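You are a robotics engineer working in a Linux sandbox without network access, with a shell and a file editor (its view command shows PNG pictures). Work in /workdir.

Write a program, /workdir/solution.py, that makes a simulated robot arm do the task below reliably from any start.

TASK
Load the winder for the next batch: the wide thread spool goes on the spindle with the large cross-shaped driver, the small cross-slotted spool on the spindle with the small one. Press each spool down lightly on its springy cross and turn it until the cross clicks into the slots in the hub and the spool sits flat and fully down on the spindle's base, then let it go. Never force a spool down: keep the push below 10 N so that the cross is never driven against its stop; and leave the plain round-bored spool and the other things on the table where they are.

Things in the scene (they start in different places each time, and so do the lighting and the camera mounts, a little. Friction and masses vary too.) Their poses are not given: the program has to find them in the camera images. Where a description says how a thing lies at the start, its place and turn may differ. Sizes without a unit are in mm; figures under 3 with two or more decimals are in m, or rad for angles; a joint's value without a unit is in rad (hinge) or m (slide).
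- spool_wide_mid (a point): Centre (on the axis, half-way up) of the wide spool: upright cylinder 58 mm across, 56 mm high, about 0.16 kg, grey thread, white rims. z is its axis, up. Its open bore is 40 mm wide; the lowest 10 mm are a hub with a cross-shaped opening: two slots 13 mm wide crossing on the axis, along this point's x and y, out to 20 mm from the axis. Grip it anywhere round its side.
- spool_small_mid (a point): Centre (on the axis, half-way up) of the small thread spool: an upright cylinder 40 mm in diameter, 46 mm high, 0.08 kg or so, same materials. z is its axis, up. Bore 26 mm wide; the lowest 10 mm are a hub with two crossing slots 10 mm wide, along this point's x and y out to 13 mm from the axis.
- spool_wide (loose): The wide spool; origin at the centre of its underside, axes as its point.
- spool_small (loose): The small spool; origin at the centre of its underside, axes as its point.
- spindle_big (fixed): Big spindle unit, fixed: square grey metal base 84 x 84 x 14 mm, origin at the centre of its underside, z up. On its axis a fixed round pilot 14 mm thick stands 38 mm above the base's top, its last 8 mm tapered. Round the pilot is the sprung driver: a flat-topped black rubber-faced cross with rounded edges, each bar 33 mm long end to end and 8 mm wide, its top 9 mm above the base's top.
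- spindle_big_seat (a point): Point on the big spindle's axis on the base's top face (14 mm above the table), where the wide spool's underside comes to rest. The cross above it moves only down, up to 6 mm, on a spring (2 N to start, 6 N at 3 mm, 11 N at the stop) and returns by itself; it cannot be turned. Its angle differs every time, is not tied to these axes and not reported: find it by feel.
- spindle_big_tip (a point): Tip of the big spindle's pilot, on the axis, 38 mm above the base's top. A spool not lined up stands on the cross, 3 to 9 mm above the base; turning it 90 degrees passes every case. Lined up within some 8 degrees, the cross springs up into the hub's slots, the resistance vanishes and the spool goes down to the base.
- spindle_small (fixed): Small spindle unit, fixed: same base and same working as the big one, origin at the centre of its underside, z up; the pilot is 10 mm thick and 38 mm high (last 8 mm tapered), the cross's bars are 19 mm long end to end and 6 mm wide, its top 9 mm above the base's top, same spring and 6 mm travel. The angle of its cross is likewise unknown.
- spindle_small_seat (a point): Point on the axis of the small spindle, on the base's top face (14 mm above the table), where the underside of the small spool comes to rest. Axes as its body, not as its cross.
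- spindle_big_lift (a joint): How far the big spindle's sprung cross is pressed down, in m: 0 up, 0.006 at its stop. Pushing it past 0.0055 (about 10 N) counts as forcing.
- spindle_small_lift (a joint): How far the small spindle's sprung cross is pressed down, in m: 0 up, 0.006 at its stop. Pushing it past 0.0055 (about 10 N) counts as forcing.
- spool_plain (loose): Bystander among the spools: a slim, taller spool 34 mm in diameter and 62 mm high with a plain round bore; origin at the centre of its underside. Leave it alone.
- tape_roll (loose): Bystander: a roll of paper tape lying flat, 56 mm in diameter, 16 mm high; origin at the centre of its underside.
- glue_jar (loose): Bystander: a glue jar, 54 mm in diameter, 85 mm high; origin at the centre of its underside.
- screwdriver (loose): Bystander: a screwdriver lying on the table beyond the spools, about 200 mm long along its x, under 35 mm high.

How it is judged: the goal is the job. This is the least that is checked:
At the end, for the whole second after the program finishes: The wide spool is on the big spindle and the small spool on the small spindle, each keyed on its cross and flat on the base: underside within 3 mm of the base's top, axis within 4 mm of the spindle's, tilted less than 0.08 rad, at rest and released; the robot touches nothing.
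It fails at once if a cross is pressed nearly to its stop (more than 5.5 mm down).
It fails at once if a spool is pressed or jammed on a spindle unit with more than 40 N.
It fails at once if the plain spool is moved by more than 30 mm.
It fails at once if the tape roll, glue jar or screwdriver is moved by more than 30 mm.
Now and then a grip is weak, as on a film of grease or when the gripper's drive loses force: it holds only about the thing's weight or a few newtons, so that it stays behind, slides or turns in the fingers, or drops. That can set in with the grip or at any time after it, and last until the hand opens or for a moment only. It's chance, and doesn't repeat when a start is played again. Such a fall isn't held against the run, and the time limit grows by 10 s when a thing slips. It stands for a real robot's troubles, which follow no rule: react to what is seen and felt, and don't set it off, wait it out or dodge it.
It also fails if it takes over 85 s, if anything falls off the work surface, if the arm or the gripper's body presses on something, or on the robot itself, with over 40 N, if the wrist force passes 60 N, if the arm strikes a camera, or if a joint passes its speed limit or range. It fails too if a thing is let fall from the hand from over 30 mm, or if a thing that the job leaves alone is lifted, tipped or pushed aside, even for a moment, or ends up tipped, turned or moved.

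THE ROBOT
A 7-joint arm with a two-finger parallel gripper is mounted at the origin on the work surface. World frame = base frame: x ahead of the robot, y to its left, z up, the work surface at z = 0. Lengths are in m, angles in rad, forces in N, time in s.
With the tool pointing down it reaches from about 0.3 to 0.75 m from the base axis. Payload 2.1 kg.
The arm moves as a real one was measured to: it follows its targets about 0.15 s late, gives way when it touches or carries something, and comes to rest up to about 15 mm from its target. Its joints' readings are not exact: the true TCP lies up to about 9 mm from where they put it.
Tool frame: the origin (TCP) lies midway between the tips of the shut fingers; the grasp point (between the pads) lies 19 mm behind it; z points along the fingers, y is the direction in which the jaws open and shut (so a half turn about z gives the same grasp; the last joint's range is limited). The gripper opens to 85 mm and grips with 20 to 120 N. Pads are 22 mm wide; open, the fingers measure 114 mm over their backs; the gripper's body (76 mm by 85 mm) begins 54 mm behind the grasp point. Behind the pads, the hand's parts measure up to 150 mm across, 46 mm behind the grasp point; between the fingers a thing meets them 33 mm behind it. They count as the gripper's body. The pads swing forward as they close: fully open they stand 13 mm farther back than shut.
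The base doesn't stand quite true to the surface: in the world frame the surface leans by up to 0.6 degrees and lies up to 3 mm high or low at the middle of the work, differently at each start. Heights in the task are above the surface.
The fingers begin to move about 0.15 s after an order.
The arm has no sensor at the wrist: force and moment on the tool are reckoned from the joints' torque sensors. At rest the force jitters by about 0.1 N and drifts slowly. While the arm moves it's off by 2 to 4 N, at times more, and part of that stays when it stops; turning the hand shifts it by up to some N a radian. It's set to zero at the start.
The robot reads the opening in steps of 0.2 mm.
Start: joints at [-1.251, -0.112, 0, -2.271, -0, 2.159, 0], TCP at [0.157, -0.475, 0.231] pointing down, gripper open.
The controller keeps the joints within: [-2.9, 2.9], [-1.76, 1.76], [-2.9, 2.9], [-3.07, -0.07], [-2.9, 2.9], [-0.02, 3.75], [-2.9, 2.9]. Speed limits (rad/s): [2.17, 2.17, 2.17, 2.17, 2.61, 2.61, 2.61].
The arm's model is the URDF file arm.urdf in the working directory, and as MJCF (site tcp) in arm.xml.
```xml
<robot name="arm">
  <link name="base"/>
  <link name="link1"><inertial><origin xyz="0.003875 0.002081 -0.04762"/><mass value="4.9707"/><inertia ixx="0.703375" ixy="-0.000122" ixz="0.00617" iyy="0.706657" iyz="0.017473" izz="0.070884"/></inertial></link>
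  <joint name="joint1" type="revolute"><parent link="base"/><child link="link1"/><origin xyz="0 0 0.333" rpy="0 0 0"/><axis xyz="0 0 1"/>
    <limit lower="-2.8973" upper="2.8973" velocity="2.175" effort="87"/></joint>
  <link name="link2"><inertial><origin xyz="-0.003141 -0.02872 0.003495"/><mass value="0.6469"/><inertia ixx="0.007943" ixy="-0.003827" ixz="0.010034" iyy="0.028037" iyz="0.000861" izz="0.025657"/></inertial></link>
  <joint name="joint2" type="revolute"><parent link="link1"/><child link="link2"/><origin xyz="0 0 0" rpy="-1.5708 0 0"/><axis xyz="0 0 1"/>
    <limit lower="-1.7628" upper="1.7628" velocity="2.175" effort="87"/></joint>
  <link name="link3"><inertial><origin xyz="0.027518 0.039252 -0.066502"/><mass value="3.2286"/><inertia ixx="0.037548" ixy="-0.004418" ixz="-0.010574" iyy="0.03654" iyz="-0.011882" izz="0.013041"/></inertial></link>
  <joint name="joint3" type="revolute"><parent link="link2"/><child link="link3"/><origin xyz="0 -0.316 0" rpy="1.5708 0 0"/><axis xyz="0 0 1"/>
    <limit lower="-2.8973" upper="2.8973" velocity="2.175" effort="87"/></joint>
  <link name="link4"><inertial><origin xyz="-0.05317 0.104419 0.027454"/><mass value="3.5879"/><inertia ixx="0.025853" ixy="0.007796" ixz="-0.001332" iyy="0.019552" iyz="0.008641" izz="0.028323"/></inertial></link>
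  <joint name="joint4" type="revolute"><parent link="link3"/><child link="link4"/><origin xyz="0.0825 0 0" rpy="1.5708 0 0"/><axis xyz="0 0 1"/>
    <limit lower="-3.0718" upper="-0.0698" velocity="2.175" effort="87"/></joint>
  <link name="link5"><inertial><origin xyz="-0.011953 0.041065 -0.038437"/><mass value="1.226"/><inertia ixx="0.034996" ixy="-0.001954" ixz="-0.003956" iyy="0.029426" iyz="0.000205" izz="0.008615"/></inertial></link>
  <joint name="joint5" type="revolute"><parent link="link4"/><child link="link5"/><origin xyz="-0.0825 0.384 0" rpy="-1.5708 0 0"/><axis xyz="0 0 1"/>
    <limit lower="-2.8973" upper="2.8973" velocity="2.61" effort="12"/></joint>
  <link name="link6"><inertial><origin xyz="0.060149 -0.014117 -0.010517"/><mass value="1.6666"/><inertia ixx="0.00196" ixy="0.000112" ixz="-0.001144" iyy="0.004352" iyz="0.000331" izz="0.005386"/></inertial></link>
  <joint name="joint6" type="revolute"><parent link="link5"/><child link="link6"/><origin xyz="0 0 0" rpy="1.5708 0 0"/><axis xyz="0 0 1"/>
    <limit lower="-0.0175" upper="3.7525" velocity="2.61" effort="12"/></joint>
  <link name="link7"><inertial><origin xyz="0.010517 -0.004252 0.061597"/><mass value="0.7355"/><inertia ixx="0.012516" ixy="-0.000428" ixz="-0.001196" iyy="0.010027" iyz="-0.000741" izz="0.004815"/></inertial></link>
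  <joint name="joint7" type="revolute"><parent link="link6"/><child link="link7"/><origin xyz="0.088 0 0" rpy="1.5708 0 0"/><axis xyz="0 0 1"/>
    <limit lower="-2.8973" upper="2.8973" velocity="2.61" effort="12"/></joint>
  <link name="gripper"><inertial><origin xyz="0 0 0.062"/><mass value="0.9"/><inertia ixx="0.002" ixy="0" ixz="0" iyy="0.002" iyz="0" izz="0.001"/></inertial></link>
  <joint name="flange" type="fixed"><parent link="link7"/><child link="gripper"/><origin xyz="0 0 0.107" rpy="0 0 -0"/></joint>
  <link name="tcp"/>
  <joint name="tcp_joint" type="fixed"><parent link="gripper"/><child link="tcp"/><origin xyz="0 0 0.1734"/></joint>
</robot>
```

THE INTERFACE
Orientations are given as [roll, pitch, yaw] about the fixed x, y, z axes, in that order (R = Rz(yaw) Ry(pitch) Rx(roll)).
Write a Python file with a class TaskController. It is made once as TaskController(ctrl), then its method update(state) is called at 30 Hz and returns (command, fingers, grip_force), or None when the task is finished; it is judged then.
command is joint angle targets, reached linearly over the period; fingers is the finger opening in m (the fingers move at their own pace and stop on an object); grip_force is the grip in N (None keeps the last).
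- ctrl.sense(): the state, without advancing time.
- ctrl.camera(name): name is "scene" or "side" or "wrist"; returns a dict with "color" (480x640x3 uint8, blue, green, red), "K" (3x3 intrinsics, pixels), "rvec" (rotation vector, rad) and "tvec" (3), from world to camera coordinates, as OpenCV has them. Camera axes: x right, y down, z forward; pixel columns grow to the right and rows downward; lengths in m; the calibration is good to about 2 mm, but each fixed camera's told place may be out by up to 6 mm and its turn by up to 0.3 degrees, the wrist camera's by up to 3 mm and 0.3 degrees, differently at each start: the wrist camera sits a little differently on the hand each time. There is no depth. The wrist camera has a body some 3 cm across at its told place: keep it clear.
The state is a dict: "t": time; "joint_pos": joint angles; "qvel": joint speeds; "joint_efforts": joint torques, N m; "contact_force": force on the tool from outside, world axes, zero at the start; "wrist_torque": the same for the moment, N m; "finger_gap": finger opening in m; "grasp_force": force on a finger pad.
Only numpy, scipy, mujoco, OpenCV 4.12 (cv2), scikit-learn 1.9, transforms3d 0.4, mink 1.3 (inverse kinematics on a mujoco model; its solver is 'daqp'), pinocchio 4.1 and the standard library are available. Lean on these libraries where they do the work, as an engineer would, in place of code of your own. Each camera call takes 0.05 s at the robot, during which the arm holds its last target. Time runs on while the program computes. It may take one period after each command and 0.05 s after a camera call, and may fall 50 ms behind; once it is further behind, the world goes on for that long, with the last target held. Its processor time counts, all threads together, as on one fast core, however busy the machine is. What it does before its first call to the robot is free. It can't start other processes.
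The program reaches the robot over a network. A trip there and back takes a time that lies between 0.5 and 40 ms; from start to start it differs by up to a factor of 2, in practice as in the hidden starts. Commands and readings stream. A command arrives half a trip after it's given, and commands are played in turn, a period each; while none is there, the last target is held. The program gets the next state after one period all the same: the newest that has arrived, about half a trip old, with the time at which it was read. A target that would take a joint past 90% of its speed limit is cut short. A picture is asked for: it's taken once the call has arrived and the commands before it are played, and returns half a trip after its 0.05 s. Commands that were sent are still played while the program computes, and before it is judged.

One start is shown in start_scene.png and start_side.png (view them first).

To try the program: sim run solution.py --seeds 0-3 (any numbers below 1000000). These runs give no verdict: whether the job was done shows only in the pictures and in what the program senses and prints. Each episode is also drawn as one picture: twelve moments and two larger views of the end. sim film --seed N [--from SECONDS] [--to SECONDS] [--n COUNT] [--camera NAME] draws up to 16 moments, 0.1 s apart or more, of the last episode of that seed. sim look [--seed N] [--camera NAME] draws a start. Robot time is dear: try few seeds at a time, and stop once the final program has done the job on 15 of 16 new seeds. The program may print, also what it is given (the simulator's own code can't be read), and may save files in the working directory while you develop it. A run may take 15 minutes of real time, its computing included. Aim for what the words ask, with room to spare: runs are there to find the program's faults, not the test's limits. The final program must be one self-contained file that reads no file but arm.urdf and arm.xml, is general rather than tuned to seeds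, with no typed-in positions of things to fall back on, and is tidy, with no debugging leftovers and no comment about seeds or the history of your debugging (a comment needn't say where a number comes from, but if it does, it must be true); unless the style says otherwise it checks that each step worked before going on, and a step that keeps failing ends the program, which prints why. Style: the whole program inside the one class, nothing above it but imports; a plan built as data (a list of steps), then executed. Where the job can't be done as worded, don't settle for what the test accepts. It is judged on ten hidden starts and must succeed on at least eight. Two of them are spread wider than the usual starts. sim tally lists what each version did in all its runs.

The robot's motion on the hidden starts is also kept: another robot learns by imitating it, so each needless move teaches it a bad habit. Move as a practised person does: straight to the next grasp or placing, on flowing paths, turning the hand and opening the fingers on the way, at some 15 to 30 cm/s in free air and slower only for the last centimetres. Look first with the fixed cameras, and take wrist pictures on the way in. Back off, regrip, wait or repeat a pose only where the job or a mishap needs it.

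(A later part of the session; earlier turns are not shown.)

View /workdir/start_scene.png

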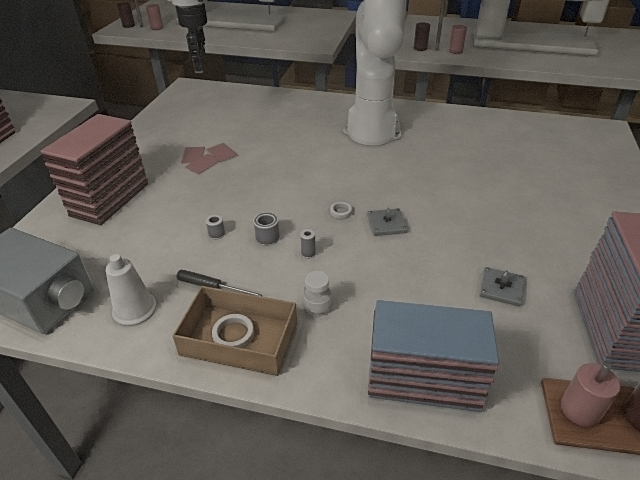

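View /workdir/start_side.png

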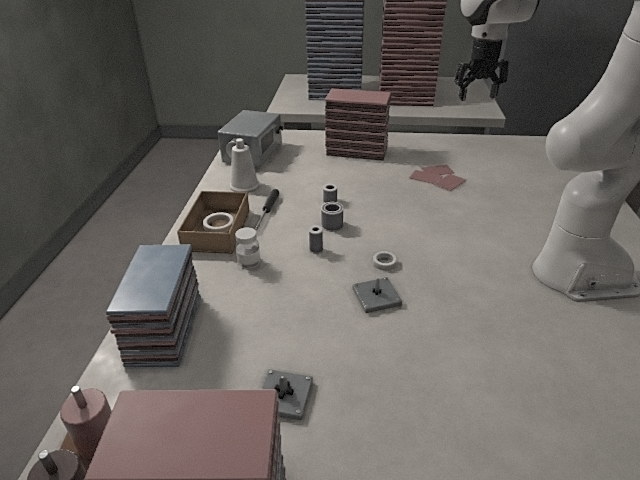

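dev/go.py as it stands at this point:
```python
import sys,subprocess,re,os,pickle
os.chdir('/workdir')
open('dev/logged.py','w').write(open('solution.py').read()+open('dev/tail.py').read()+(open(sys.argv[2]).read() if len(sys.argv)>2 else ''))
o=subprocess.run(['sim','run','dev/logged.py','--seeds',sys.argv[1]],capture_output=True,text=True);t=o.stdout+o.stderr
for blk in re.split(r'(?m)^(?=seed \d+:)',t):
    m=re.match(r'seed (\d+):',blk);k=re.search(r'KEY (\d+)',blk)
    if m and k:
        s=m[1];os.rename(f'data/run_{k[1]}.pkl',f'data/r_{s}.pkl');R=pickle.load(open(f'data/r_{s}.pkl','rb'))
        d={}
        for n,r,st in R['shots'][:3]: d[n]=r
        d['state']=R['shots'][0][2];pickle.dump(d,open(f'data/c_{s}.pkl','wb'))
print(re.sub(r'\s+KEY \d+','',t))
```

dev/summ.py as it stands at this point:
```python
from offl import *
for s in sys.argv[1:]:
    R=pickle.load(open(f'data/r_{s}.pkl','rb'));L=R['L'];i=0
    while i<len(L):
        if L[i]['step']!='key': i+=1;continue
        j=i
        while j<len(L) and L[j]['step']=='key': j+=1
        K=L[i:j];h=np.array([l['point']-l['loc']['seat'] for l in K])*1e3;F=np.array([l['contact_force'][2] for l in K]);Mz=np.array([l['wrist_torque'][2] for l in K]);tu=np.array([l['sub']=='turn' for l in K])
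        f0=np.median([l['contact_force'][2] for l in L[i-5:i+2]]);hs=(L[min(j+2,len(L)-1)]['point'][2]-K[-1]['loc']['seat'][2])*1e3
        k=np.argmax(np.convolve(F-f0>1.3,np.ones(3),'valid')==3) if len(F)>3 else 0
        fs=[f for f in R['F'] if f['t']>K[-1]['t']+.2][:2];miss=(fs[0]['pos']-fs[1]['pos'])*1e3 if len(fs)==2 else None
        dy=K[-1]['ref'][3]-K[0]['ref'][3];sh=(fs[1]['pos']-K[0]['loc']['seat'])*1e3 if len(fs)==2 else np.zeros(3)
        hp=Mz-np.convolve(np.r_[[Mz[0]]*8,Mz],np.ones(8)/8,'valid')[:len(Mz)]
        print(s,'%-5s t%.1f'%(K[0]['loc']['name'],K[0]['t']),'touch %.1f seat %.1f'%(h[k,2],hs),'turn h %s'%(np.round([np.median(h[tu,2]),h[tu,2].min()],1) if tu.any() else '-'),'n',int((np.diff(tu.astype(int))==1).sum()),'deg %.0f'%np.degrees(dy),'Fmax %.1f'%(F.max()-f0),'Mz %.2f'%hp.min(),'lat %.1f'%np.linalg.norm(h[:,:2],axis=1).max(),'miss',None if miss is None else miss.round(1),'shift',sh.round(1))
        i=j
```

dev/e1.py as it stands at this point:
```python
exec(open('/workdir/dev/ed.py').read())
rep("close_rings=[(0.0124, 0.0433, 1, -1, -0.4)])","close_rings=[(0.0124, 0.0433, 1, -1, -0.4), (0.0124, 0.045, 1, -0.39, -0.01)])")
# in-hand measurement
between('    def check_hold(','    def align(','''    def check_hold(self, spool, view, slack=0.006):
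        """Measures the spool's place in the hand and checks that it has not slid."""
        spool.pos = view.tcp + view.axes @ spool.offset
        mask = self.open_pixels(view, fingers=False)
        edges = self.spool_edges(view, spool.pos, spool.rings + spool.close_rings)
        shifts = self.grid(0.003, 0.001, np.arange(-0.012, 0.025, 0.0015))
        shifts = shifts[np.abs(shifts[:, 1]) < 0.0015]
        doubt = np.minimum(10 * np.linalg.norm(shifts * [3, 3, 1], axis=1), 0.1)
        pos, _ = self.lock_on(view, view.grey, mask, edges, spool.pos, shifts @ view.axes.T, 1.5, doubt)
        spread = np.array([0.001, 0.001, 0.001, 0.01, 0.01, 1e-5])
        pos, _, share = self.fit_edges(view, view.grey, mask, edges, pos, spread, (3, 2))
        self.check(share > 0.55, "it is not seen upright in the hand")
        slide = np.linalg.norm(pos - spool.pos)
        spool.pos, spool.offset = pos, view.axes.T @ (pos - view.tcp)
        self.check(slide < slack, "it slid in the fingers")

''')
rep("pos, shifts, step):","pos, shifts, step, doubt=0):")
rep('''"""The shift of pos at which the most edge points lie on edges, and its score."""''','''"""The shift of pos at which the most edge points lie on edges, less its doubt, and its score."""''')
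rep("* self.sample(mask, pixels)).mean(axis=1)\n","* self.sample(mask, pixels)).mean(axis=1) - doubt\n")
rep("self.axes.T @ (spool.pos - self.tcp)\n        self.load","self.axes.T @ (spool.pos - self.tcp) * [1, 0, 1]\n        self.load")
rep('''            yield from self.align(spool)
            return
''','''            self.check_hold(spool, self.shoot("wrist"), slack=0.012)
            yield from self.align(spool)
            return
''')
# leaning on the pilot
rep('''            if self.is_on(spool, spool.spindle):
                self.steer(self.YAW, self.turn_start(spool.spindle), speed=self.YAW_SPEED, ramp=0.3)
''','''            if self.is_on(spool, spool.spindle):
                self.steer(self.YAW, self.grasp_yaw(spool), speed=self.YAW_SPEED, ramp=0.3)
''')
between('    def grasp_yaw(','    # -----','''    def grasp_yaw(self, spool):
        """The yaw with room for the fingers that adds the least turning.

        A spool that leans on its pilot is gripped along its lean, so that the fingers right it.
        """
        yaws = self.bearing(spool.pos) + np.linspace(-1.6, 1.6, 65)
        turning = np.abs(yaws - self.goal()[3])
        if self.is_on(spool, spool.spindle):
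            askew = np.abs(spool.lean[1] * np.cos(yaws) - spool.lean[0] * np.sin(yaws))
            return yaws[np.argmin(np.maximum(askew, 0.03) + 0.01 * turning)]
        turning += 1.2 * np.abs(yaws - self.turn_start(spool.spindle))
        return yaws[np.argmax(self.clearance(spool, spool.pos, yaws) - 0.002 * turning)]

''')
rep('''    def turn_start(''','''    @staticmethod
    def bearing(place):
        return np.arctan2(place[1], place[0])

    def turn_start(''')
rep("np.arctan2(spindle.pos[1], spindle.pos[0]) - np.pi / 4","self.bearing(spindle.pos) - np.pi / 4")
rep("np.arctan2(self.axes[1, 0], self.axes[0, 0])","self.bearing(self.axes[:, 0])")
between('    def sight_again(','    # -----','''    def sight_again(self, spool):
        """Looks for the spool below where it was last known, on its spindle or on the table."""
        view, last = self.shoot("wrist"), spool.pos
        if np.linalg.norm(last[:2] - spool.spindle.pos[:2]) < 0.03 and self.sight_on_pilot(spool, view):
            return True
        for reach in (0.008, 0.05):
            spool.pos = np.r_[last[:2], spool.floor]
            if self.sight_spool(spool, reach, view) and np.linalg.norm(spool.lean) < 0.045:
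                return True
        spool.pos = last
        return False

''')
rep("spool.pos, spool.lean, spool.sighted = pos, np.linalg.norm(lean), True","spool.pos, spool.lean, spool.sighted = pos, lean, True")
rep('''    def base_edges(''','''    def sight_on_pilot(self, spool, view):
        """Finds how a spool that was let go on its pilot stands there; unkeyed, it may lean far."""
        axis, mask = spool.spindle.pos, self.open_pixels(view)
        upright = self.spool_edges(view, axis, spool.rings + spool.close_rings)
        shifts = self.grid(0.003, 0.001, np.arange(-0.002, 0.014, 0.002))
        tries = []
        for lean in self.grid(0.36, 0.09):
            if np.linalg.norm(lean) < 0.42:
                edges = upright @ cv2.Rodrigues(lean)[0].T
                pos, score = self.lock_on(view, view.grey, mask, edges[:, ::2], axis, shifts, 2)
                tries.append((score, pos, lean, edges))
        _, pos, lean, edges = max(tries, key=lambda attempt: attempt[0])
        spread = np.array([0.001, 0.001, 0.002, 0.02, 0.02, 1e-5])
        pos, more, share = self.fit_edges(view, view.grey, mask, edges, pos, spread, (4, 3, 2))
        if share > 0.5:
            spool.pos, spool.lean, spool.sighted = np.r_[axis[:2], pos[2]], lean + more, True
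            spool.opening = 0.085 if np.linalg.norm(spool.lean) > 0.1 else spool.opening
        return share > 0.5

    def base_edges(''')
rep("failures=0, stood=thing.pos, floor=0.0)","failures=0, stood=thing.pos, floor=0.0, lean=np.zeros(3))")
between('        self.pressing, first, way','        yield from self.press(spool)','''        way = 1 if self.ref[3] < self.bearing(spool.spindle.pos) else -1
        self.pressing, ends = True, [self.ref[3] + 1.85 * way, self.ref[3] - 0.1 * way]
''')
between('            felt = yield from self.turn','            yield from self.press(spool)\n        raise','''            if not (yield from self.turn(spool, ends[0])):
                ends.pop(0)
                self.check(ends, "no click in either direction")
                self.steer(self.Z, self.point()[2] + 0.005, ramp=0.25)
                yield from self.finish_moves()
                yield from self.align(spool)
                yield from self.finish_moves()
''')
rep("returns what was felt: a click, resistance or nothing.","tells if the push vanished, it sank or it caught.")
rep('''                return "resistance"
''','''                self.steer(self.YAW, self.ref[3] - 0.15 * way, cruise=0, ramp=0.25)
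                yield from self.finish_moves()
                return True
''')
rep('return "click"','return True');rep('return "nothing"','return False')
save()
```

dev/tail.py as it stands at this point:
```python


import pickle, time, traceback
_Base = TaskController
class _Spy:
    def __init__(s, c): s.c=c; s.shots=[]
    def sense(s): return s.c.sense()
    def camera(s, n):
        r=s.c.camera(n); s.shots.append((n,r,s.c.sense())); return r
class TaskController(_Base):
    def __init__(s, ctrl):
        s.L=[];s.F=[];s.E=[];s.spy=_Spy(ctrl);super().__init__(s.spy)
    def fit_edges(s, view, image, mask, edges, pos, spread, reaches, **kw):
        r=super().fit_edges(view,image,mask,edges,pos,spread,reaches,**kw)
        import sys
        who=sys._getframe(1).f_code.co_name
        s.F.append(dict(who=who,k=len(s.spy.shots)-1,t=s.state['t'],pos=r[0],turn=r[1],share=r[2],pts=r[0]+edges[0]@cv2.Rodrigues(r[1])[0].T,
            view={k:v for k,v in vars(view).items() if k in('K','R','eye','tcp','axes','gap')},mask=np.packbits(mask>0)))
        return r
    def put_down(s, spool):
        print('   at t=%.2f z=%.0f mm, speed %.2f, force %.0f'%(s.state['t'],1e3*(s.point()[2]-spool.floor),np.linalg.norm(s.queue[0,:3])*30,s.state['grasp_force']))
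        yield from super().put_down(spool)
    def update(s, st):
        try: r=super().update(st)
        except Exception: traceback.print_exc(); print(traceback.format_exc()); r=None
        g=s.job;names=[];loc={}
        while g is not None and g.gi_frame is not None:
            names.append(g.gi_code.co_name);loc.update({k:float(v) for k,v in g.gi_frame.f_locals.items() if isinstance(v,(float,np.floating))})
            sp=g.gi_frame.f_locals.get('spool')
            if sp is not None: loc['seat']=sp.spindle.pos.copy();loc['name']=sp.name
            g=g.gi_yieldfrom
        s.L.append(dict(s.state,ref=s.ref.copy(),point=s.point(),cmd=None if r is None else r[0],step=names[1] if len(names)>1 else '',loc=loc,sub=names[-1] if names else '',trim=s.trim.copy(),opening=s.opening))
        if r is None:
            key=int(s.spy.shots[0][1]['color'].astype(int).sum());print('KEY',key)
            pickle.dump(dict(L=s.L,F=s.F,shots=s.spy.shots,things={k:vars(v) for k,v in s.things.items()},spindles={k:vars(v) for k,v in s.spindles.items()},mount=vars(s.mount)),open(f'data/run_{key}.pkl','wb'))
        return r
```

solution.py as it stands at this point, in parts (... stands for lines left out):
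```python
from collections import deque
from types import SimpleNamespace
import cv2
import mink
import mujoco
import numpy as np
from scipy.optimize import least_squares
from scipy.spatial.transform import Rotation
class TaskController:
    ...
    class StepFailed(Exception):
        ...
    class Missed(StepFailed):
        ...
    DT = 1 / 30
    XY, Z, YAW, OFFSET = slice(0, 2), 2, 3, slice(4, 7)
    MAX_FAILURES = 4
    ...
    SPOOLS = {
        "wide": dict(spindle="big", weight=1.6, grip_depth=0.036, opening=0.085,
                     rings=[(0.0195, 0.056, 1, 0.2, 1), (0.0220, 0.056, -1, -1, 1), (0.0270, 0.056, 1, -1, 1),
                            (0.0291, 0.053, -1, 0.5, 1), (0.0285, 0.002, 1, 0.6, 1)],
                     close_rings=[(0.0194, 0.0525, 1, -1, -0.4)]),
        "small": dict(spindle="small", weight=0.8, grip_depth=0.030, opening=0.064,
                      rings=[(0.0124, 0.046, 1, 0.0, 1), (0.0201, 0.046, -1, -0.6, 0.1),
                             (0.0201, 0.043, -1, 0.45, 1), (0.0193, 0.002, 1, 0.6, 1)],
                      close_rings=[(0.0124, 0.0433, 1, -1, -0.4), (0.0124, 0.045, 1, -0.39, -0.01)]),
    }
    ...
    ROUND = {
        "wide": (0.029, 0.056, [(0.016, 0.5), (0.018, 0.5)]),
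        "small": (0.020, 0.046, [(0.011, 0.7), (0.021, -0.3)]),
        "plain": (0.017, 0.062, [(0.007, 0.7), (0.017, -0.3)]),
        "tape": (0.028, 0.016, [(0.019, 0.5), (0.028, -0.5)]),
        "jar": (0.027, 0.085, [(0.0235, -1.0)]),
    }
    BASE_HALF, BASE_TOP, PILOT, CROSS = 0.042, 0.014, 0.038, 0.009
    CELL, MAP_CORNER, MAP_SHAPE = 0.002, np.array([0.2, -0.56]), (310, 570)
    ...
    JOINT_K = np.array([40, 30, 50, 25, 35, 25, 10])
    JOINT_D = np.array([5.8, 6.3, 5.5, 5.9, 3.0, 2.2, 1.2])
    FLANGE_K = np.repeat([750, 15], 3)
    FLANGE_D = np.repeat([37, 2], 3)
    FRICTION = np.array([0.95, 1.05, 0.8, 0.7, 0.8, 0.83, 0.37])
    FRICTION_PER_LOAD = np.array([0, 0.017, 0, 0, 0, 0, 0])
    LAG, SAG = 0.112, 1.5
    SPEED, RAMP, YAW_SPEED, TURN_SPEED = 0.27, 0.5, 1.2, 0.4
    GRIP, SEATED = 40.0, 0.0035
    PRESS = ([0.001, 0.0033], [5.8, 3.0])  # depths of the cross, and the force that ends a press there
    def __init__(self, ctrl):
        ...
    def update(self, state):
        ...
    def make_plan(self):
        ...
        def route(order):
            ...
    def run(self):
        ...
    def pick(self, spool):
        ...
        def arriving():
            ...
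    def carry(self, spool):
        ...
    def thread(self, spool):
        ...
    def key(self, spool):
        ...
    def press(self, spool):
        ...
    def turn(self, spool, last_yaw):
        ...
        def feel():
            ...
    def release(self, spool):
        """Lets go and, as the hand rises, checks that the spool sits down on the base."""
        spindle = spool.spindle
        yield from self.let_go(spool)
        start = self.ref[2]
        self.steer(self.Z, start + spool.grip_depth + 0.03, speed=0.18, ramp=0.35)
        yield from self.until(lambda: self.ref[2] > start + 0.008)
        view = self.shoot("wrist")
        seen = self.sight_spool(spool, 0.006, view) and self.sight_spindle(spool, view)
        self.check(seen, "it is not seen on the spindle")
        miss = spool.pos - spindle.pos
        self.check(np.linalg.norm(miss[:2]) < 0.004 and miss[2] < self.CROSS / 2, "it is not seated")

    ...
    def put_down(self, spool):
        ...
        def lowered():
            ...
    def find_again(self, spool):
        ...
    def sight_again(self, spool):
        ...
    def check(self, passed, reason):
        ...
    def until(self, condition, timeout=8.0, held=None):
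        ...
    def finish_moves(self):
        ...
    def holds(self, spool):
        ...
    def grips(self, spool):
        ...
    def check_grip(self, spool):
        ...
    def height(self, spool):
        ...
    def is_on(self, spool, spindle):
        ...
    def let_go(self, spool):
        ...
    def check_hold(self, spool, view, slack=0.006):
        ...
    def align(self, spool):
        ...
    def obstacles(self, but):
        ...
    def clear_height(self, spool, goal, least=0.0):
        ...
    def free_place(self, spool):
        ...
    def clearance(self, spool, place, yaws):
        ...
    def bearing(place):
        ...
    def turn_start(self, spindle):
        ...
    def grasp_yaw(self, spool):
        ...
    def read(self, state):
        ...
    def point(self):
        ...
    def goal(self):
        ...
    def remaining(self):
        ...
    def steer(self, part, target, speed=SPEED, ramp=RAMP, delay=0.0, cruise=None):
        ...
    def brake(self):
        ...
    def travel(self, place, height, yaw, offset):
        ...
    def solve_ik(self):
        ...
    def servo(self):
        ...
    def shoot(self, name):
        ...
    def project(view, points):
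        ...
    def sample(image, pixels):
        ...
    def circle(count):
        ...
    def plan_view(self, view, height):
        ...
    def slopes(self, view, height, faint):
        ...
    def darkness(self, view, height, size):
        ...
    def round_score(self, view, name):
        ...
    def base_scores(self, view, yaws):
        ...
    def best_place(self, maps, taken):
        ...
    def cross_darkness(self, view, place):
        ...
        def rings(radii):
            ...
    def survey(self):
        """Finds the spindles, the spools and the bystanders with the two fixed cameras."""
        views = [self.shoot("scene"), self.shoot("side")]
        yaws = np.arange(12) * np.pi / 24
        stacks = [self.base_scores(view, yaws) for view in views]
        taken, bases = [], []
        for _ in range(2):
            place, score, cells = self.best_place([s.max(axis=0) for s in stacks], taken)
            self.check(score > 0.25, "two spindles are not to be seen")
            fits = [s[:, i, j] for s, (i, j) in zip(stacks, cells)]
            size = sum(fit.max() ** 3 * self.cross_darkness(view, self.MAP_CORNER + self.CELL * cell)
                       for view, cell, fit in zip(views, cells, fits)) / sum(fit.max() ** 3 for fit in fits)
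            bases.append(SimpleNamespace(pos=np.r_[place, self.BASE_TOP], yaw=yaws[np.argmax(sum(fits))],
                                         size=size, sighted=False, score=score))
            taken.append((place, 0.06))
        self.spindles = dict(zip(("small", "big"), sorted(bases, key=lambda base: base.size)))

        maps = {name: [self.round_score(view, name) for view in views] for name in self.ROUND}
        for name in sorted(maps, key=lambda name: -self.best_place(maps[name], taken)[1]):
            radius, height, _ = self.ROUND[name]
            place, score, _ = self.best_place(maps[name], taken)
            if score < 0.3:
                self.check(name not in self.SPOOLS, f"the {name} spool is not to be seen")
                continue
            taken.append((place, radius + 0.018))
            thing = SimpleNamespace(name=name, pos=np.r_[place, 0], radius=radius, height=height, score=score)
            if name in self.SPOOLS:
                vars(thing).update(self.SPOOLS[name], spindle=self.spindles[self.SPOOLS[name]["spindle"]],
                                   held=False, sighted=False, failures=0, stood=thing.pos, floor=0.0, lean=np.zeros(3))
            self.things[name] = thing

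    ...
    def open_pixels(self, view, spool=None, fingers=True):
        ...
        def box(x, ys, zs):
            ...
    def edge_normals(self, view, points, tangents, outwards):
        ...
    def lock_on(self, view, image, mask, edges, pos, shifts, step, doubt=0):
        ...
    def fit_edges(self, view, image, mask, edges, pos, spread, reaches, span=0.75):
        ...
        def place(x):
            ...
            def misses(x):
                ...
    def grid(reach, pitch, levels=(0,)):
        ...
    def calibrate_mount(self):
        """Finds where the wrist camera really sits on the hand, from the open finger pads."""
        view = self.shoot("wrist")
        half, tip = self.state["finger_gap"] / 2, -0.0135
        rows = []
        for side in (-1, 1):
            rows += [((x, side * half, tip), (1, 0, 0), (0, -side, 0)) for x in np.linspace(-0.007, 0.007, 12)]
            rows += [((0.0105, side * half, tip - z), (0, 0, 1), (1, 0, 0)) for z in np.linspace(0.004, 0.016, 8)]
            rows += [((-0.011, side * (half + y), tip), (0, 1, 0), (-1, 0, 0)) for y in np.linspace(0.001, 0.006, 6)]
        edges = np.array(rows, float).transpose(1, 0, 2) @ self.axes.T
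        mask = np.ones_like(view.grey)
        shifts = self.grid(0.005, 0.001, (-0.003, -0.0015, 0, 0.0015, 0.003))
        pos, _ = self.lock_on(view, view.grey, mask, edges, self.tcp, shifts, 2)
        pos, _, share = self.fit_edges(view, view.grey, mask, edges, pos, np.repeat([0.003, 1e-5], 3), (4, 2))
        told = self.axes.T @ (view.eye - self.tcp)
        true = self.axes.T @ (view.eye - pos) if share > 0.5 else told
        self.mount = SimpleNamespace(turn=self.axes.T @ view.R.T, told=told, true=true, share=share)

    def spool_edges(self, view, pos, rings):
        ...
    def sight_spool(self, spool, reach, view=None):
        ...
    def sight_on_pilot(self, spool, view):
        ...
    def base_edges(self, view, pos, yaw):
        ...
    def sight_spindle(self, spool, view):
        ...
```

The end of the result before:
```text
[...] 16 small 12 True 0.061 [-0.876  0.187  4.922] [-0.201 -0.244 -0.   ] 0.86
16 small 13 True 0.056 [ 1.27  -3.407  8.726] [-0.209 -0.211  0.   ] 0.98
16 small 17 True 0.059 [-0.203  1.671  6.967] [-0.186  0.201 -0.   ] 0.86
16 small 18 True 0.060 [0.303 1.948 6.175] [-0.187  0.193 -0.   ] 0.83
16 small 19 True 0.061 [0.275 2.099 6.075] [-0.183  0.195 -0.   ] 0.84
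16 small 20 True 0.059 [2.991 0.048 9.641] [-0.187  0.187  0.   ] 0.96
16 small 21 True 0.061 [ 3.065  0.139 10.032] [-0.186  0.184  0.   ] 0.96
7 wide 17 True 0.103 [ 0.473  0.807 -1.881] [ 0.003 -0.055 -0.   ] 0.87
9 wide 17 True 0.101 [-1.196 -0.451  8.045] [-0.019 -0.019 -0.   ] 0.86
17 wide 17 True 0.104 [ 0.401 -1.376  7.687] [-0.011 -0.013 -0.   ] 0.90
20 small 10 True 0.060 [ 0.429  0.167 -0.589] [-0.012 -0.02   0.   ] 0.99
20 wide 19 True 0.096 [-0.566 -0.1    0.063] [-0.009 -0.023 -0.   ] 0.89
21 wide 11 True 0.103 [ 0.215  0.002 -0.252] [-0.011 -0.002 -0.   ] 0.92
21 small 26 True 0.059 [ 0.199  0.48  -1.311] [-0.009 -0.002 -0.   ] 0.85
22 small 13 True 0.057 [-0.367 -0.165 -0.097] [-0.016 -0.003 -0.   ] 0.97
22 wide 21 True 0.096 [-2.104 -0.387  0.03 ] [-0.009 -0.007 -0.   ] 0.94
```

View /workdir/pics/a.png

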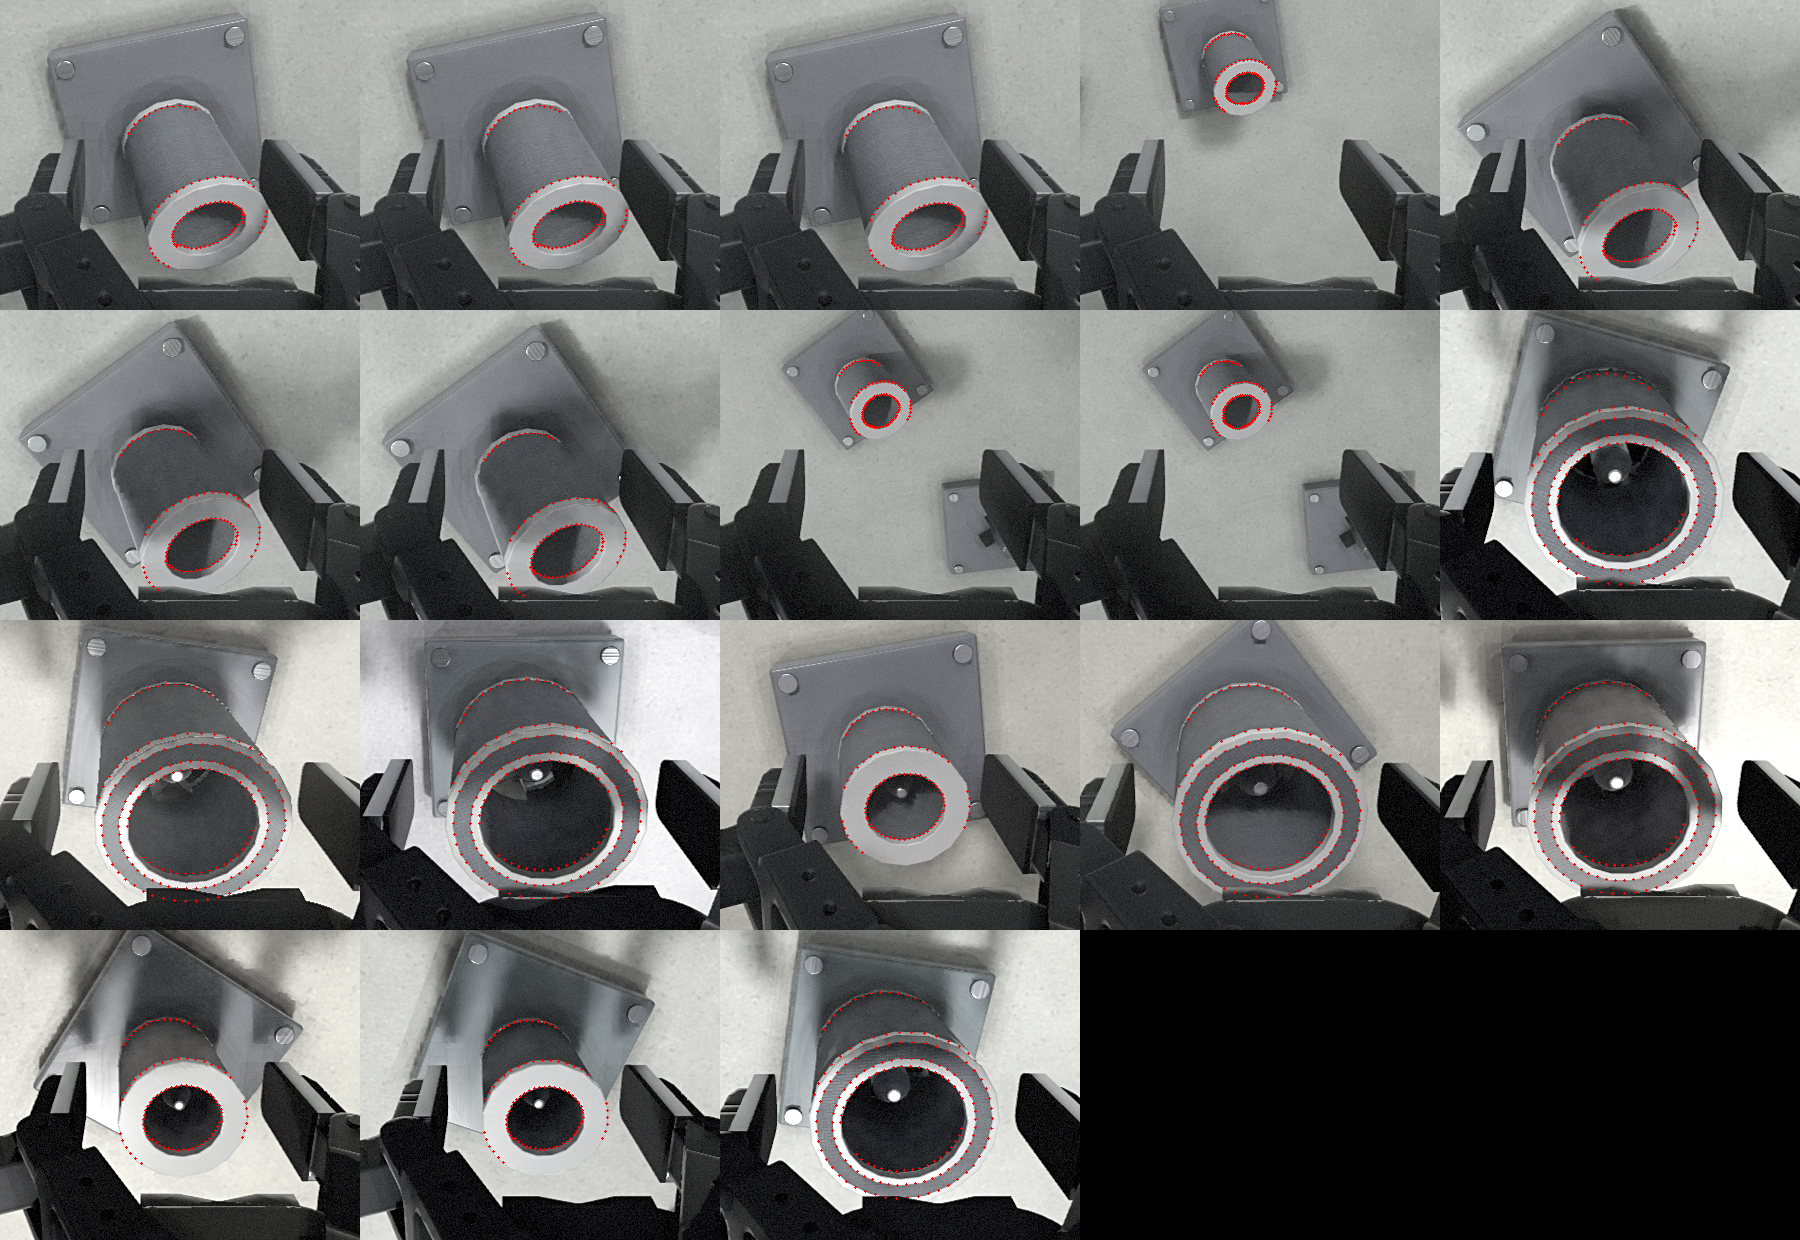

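```bash
cd /workdir; cat > dev/e1.py <<'EOF'
exec(open('/workdir/dev/ed.py').read())
between('    def check_hold(','    def align(','''    def check_hold(self, spool, view, slack=0.006):
        """Measures the spool's place in the hand and checks that it has not slid."""
        spool.pos = expected = view.tcp + view.axes @ spool.offset
        self.check(self.sight_close(spool, view), "it is not seen upright in the hand")
        spool.offset = view.axes.T @ (spool.pos - view.tcp)
        self.check(np.linalg.norm(spool.pos - expected) < slack, "it slid in the fingers")

''')
rep('''    def sight_on_pilot(''','''    def sight_close(self, spool, view):
        """Updates the place of a spool between the fingers, which can only have slid along its axis.

        Distance is hard to judge from so close, so a shift must fit clearly better to be believed.
        """
        mask = self.open_pixels(view, fingers=False)
        edges = self.spool_edges(view, spool.pos, spool.rings + spool.close_rings)
        shifts = self.grid(0.003, 0.001, np.arange(-0.021, 0.013, 0.0015))
        doubt = np.minimum(10 * np.linalg.norm(shifts * [3, 3, 1], axis=1), 0.1)
        pos, _ = self.lock_on(view, view.grey, mask, edges, spool.pos, shifts, 1.5, doubt)
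        spread = np.array([0.001, 0.001, 0.001, 0.01, 0.01, 1e-5])
        pos, _, share = self.fit_edges(view, view.grey, mask, edges, pos, spread, (3, 2))
        if share > 0.55:
            spool.pos = pos
        return share > 0.55

    def sight_on_pilot(''')
rep("seen = self.sight_spool(spool, 0.006, view) and","seen = self.sight_close(spool, view) and")
rep(", sighted=False, score=score))",", sighted=False))");rep(", height=height, score=score)",", height=height)");rep(", true=true, share=share)",", true=true)")
save()
EOF
python dev/e1.py; cat > dev/inj.py <<'EOF'

_B2=TaskController
class TaskController(_B2):
    def turn(s,spool,last):
        g=super().turn(spool,last);n=0
        while True:
            try: next(g)
            except StopIteration as e: return e.value
            n+=1
            if n==22 and not getattr(spool,'inj',0): spool.inj=1;raise s.StepFailed('INJECTED')
            yield
    def find_again(s,spool):
        yield from super().find_again(spool)
        print('   lean',spool.lean.round(2))
EOF
sed -i "s/who=sys._getframe(1).f_code.co_name/who=sys._getframe(1).f_code.co_name/" dev/tail.py
python dev/go.py 16 dev/inj.py | grep -v drawn;python dev/go.py 21-22 dev/inj.py | grep -v drawn; python dev/summ.py 16 21 22; ls -t pics | head
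```

```text
seed 16: ran (39.9 s, 0.71 s of it while the program computed)
  peaks (forces smoothed over 0.04 s; joint_speed as a share of its limit): {'wrist_N': 18.26, 'joint_speed': 0.49}
  printed:
    key, small spool: INJECTED
       at t=9.34 z=19 mm, speed 0.00, force 40
       lean [-0.15  0.19 -0.  ]
    key, small spool: it clicks but does not go down
       at t=20.70 z=18 mm, speed 0.00, force 41
       lean [-0.   -0.01 -0.  ]
    key, wide spool: INJECTED
       at t=32.18 z=19 mm, speed 0.00, force 43
       lean [-0.   -0.01 -0.  ]
    key, wide spool: the grip is fading
       at t=33.57 z=22 mm, speed 0.00, force 18
       lean [-0.01 -0.01 -0.  ]
    Both spools are keyed and seated.
1 run

seed 21: ran (27.57 s, 0.5 s of it while the program computed)
  peaks (forces smoothed over 0.04 s; joint_speed as a share of its limit): {'wrist_N': 6.9, 'joint_speed': 0.35}
  printed:
    carry, small spool: it slid in the fingers
       at t=16.60 z=95 mm, speed 0.25, force 40
       lean [-0.  0.  0.]
    key, small spool: INJECTED
       at t=23.62 z=21 mm, speed 0.00, force 40
       lean [-0.01 -0.   -0.  ]
    Both spools are keyed and seated.
seed 22: ran (30.15 s, 0.57 s of it while the program computed)
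  peaks (forces smoothed over 0.04 s; joint_speed as a share of its limit): {'wrist_N': 5.76, 'joint_speed': 0.48}
  printed:
    carry, small spool: the grip is fading
       at t=4.70 z=2 mm, speed 0.10, force 14
       lean [-0.02 -0.    0.  ]
    key, small spool: INJECTED
       at t=11.71 z=19 mm, speed 0.00, force 41
       lean [-0.28  0.15  0.  ]
    key, wide spool: INJECTED
       at t=24.84 z=19 mm, speed 0.00, force 43
       lean [0.08 0.21 0.  ]
    Both spools are keyed and seated.
2 run

16 small t7.9 touch 8.2 seat 5.9 turn h [5.8 5.8] n 1 deg 10 Fmax 5.7 Mz -0.13 lat 0.6 miss [-2.  -2.4  1.3] shift [ 1.6  2.2 11.1]
16 small t11.5 touch 10.9 seat 5.5 turn h [5.4 5.3] n 3 deg 59 Fmax 15.7 Mz -0.33 lat 4.4 miss [ 0.2 -0.2 -0.1] shift [ 0.2 -0.2 -0.3]
16 small t22.2 touch -2.3 seat -0.4 turn h - n 0 deg 0 Fmax -0.2 Mz 0.00 lat 1.5 miss [-0.   0.2 -0.1] shift [ 0.1 -0.   0.1]
16 wide  t30.8 touch 8.3 seat 6.4 turn h [6.3 6.2] n 1 deg 10 Fmax 4.9 Mz -0.20 lat 0.6 miss [-0.  -0.7  0.5] shift [0.8 0.3 7.9]
16 wide  t33.5 touch 8.8 seat 8.8 turn h - n 0 deg 0 Fmax -0.5 Mz 0.00 lat 0.9 miss [0.1 0.5 0.6] shift [ 1.2 -0.1  8.2]
16 wide  t34.9 touch 7.8 seat 0.4 turn h [6.3 5.7] n 1 deg 39 Fmax 4.4 Mz -0.15 lat 2.0 miss [ 1.3 -0.9 -0.1] shift [-1.2 -0.2  0.1]
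21 wide  t8.6 touch 7.4 seat -0.0 turn h [5.1 4.4] n 1 deg 3 Fmax 5.4 Mz -0.17 lat 0.9 miss [-1.   0.5 -0.1] shift [ 0.6 -0.  -0.2]
21 small t22.2 touch 7.9 seat 5.8 turn h [5.8 5.7] n 1 deg 10 Fmax 4.8 Mz -0.14 lat 1.0 miss [-0.1  1.7 -0.5] shift [-1.2 -0.6 -1.1]
21 small t24.9 touch -1.2 seat -0.1 turn h - n 0 deg 0 Fmax 2.4 Mz -0.09 lat 0.6 miss [ 1.4  0.6 -0.7] shift [-0.2  0.1  0.6]
22 small t10.3 touch 7.9 seat 5.8 turn h [5.8 5.8] n 1 deg 10 Fmax 5.4 Mz -0.27 lat 0.4 miss [0.4 0.2 6.6] shift [-0.5 -0.2 -0.4]
22 small t13.2 touch 6.2 seat -0.2 turn h - n 0 deg 0 Fmax 2.9 Mz -0.12 lat 1.0 miss [-0.2 -0.2  0.1] shift [ 0.1 -0.2 -0.2]
22 wide  t23.4 touch 8.8 seat 6.7 turn h [6.6 6.5] n 1 deg 10 Fmax 5.0 Mz -0.21 lat 0.6 miss [1.  3.9 6.2] shift [-0.7 -3.   0.2]
22 wide  t27.1 touch 6.4 seat -1.2 turn h - n 0 deg 0 Fmax 0.2 Mz -0.17 lat 2.4 miss [-0.5  0.3 -1.1] shift [ 0.2 -0.2 -0.2]
film_41_22.png
film_41_21.png
film_39_16.png
a.png
b.png
a17.png
b21.png
film_38_22.png
film_38_21.png
film_38_20.png
```

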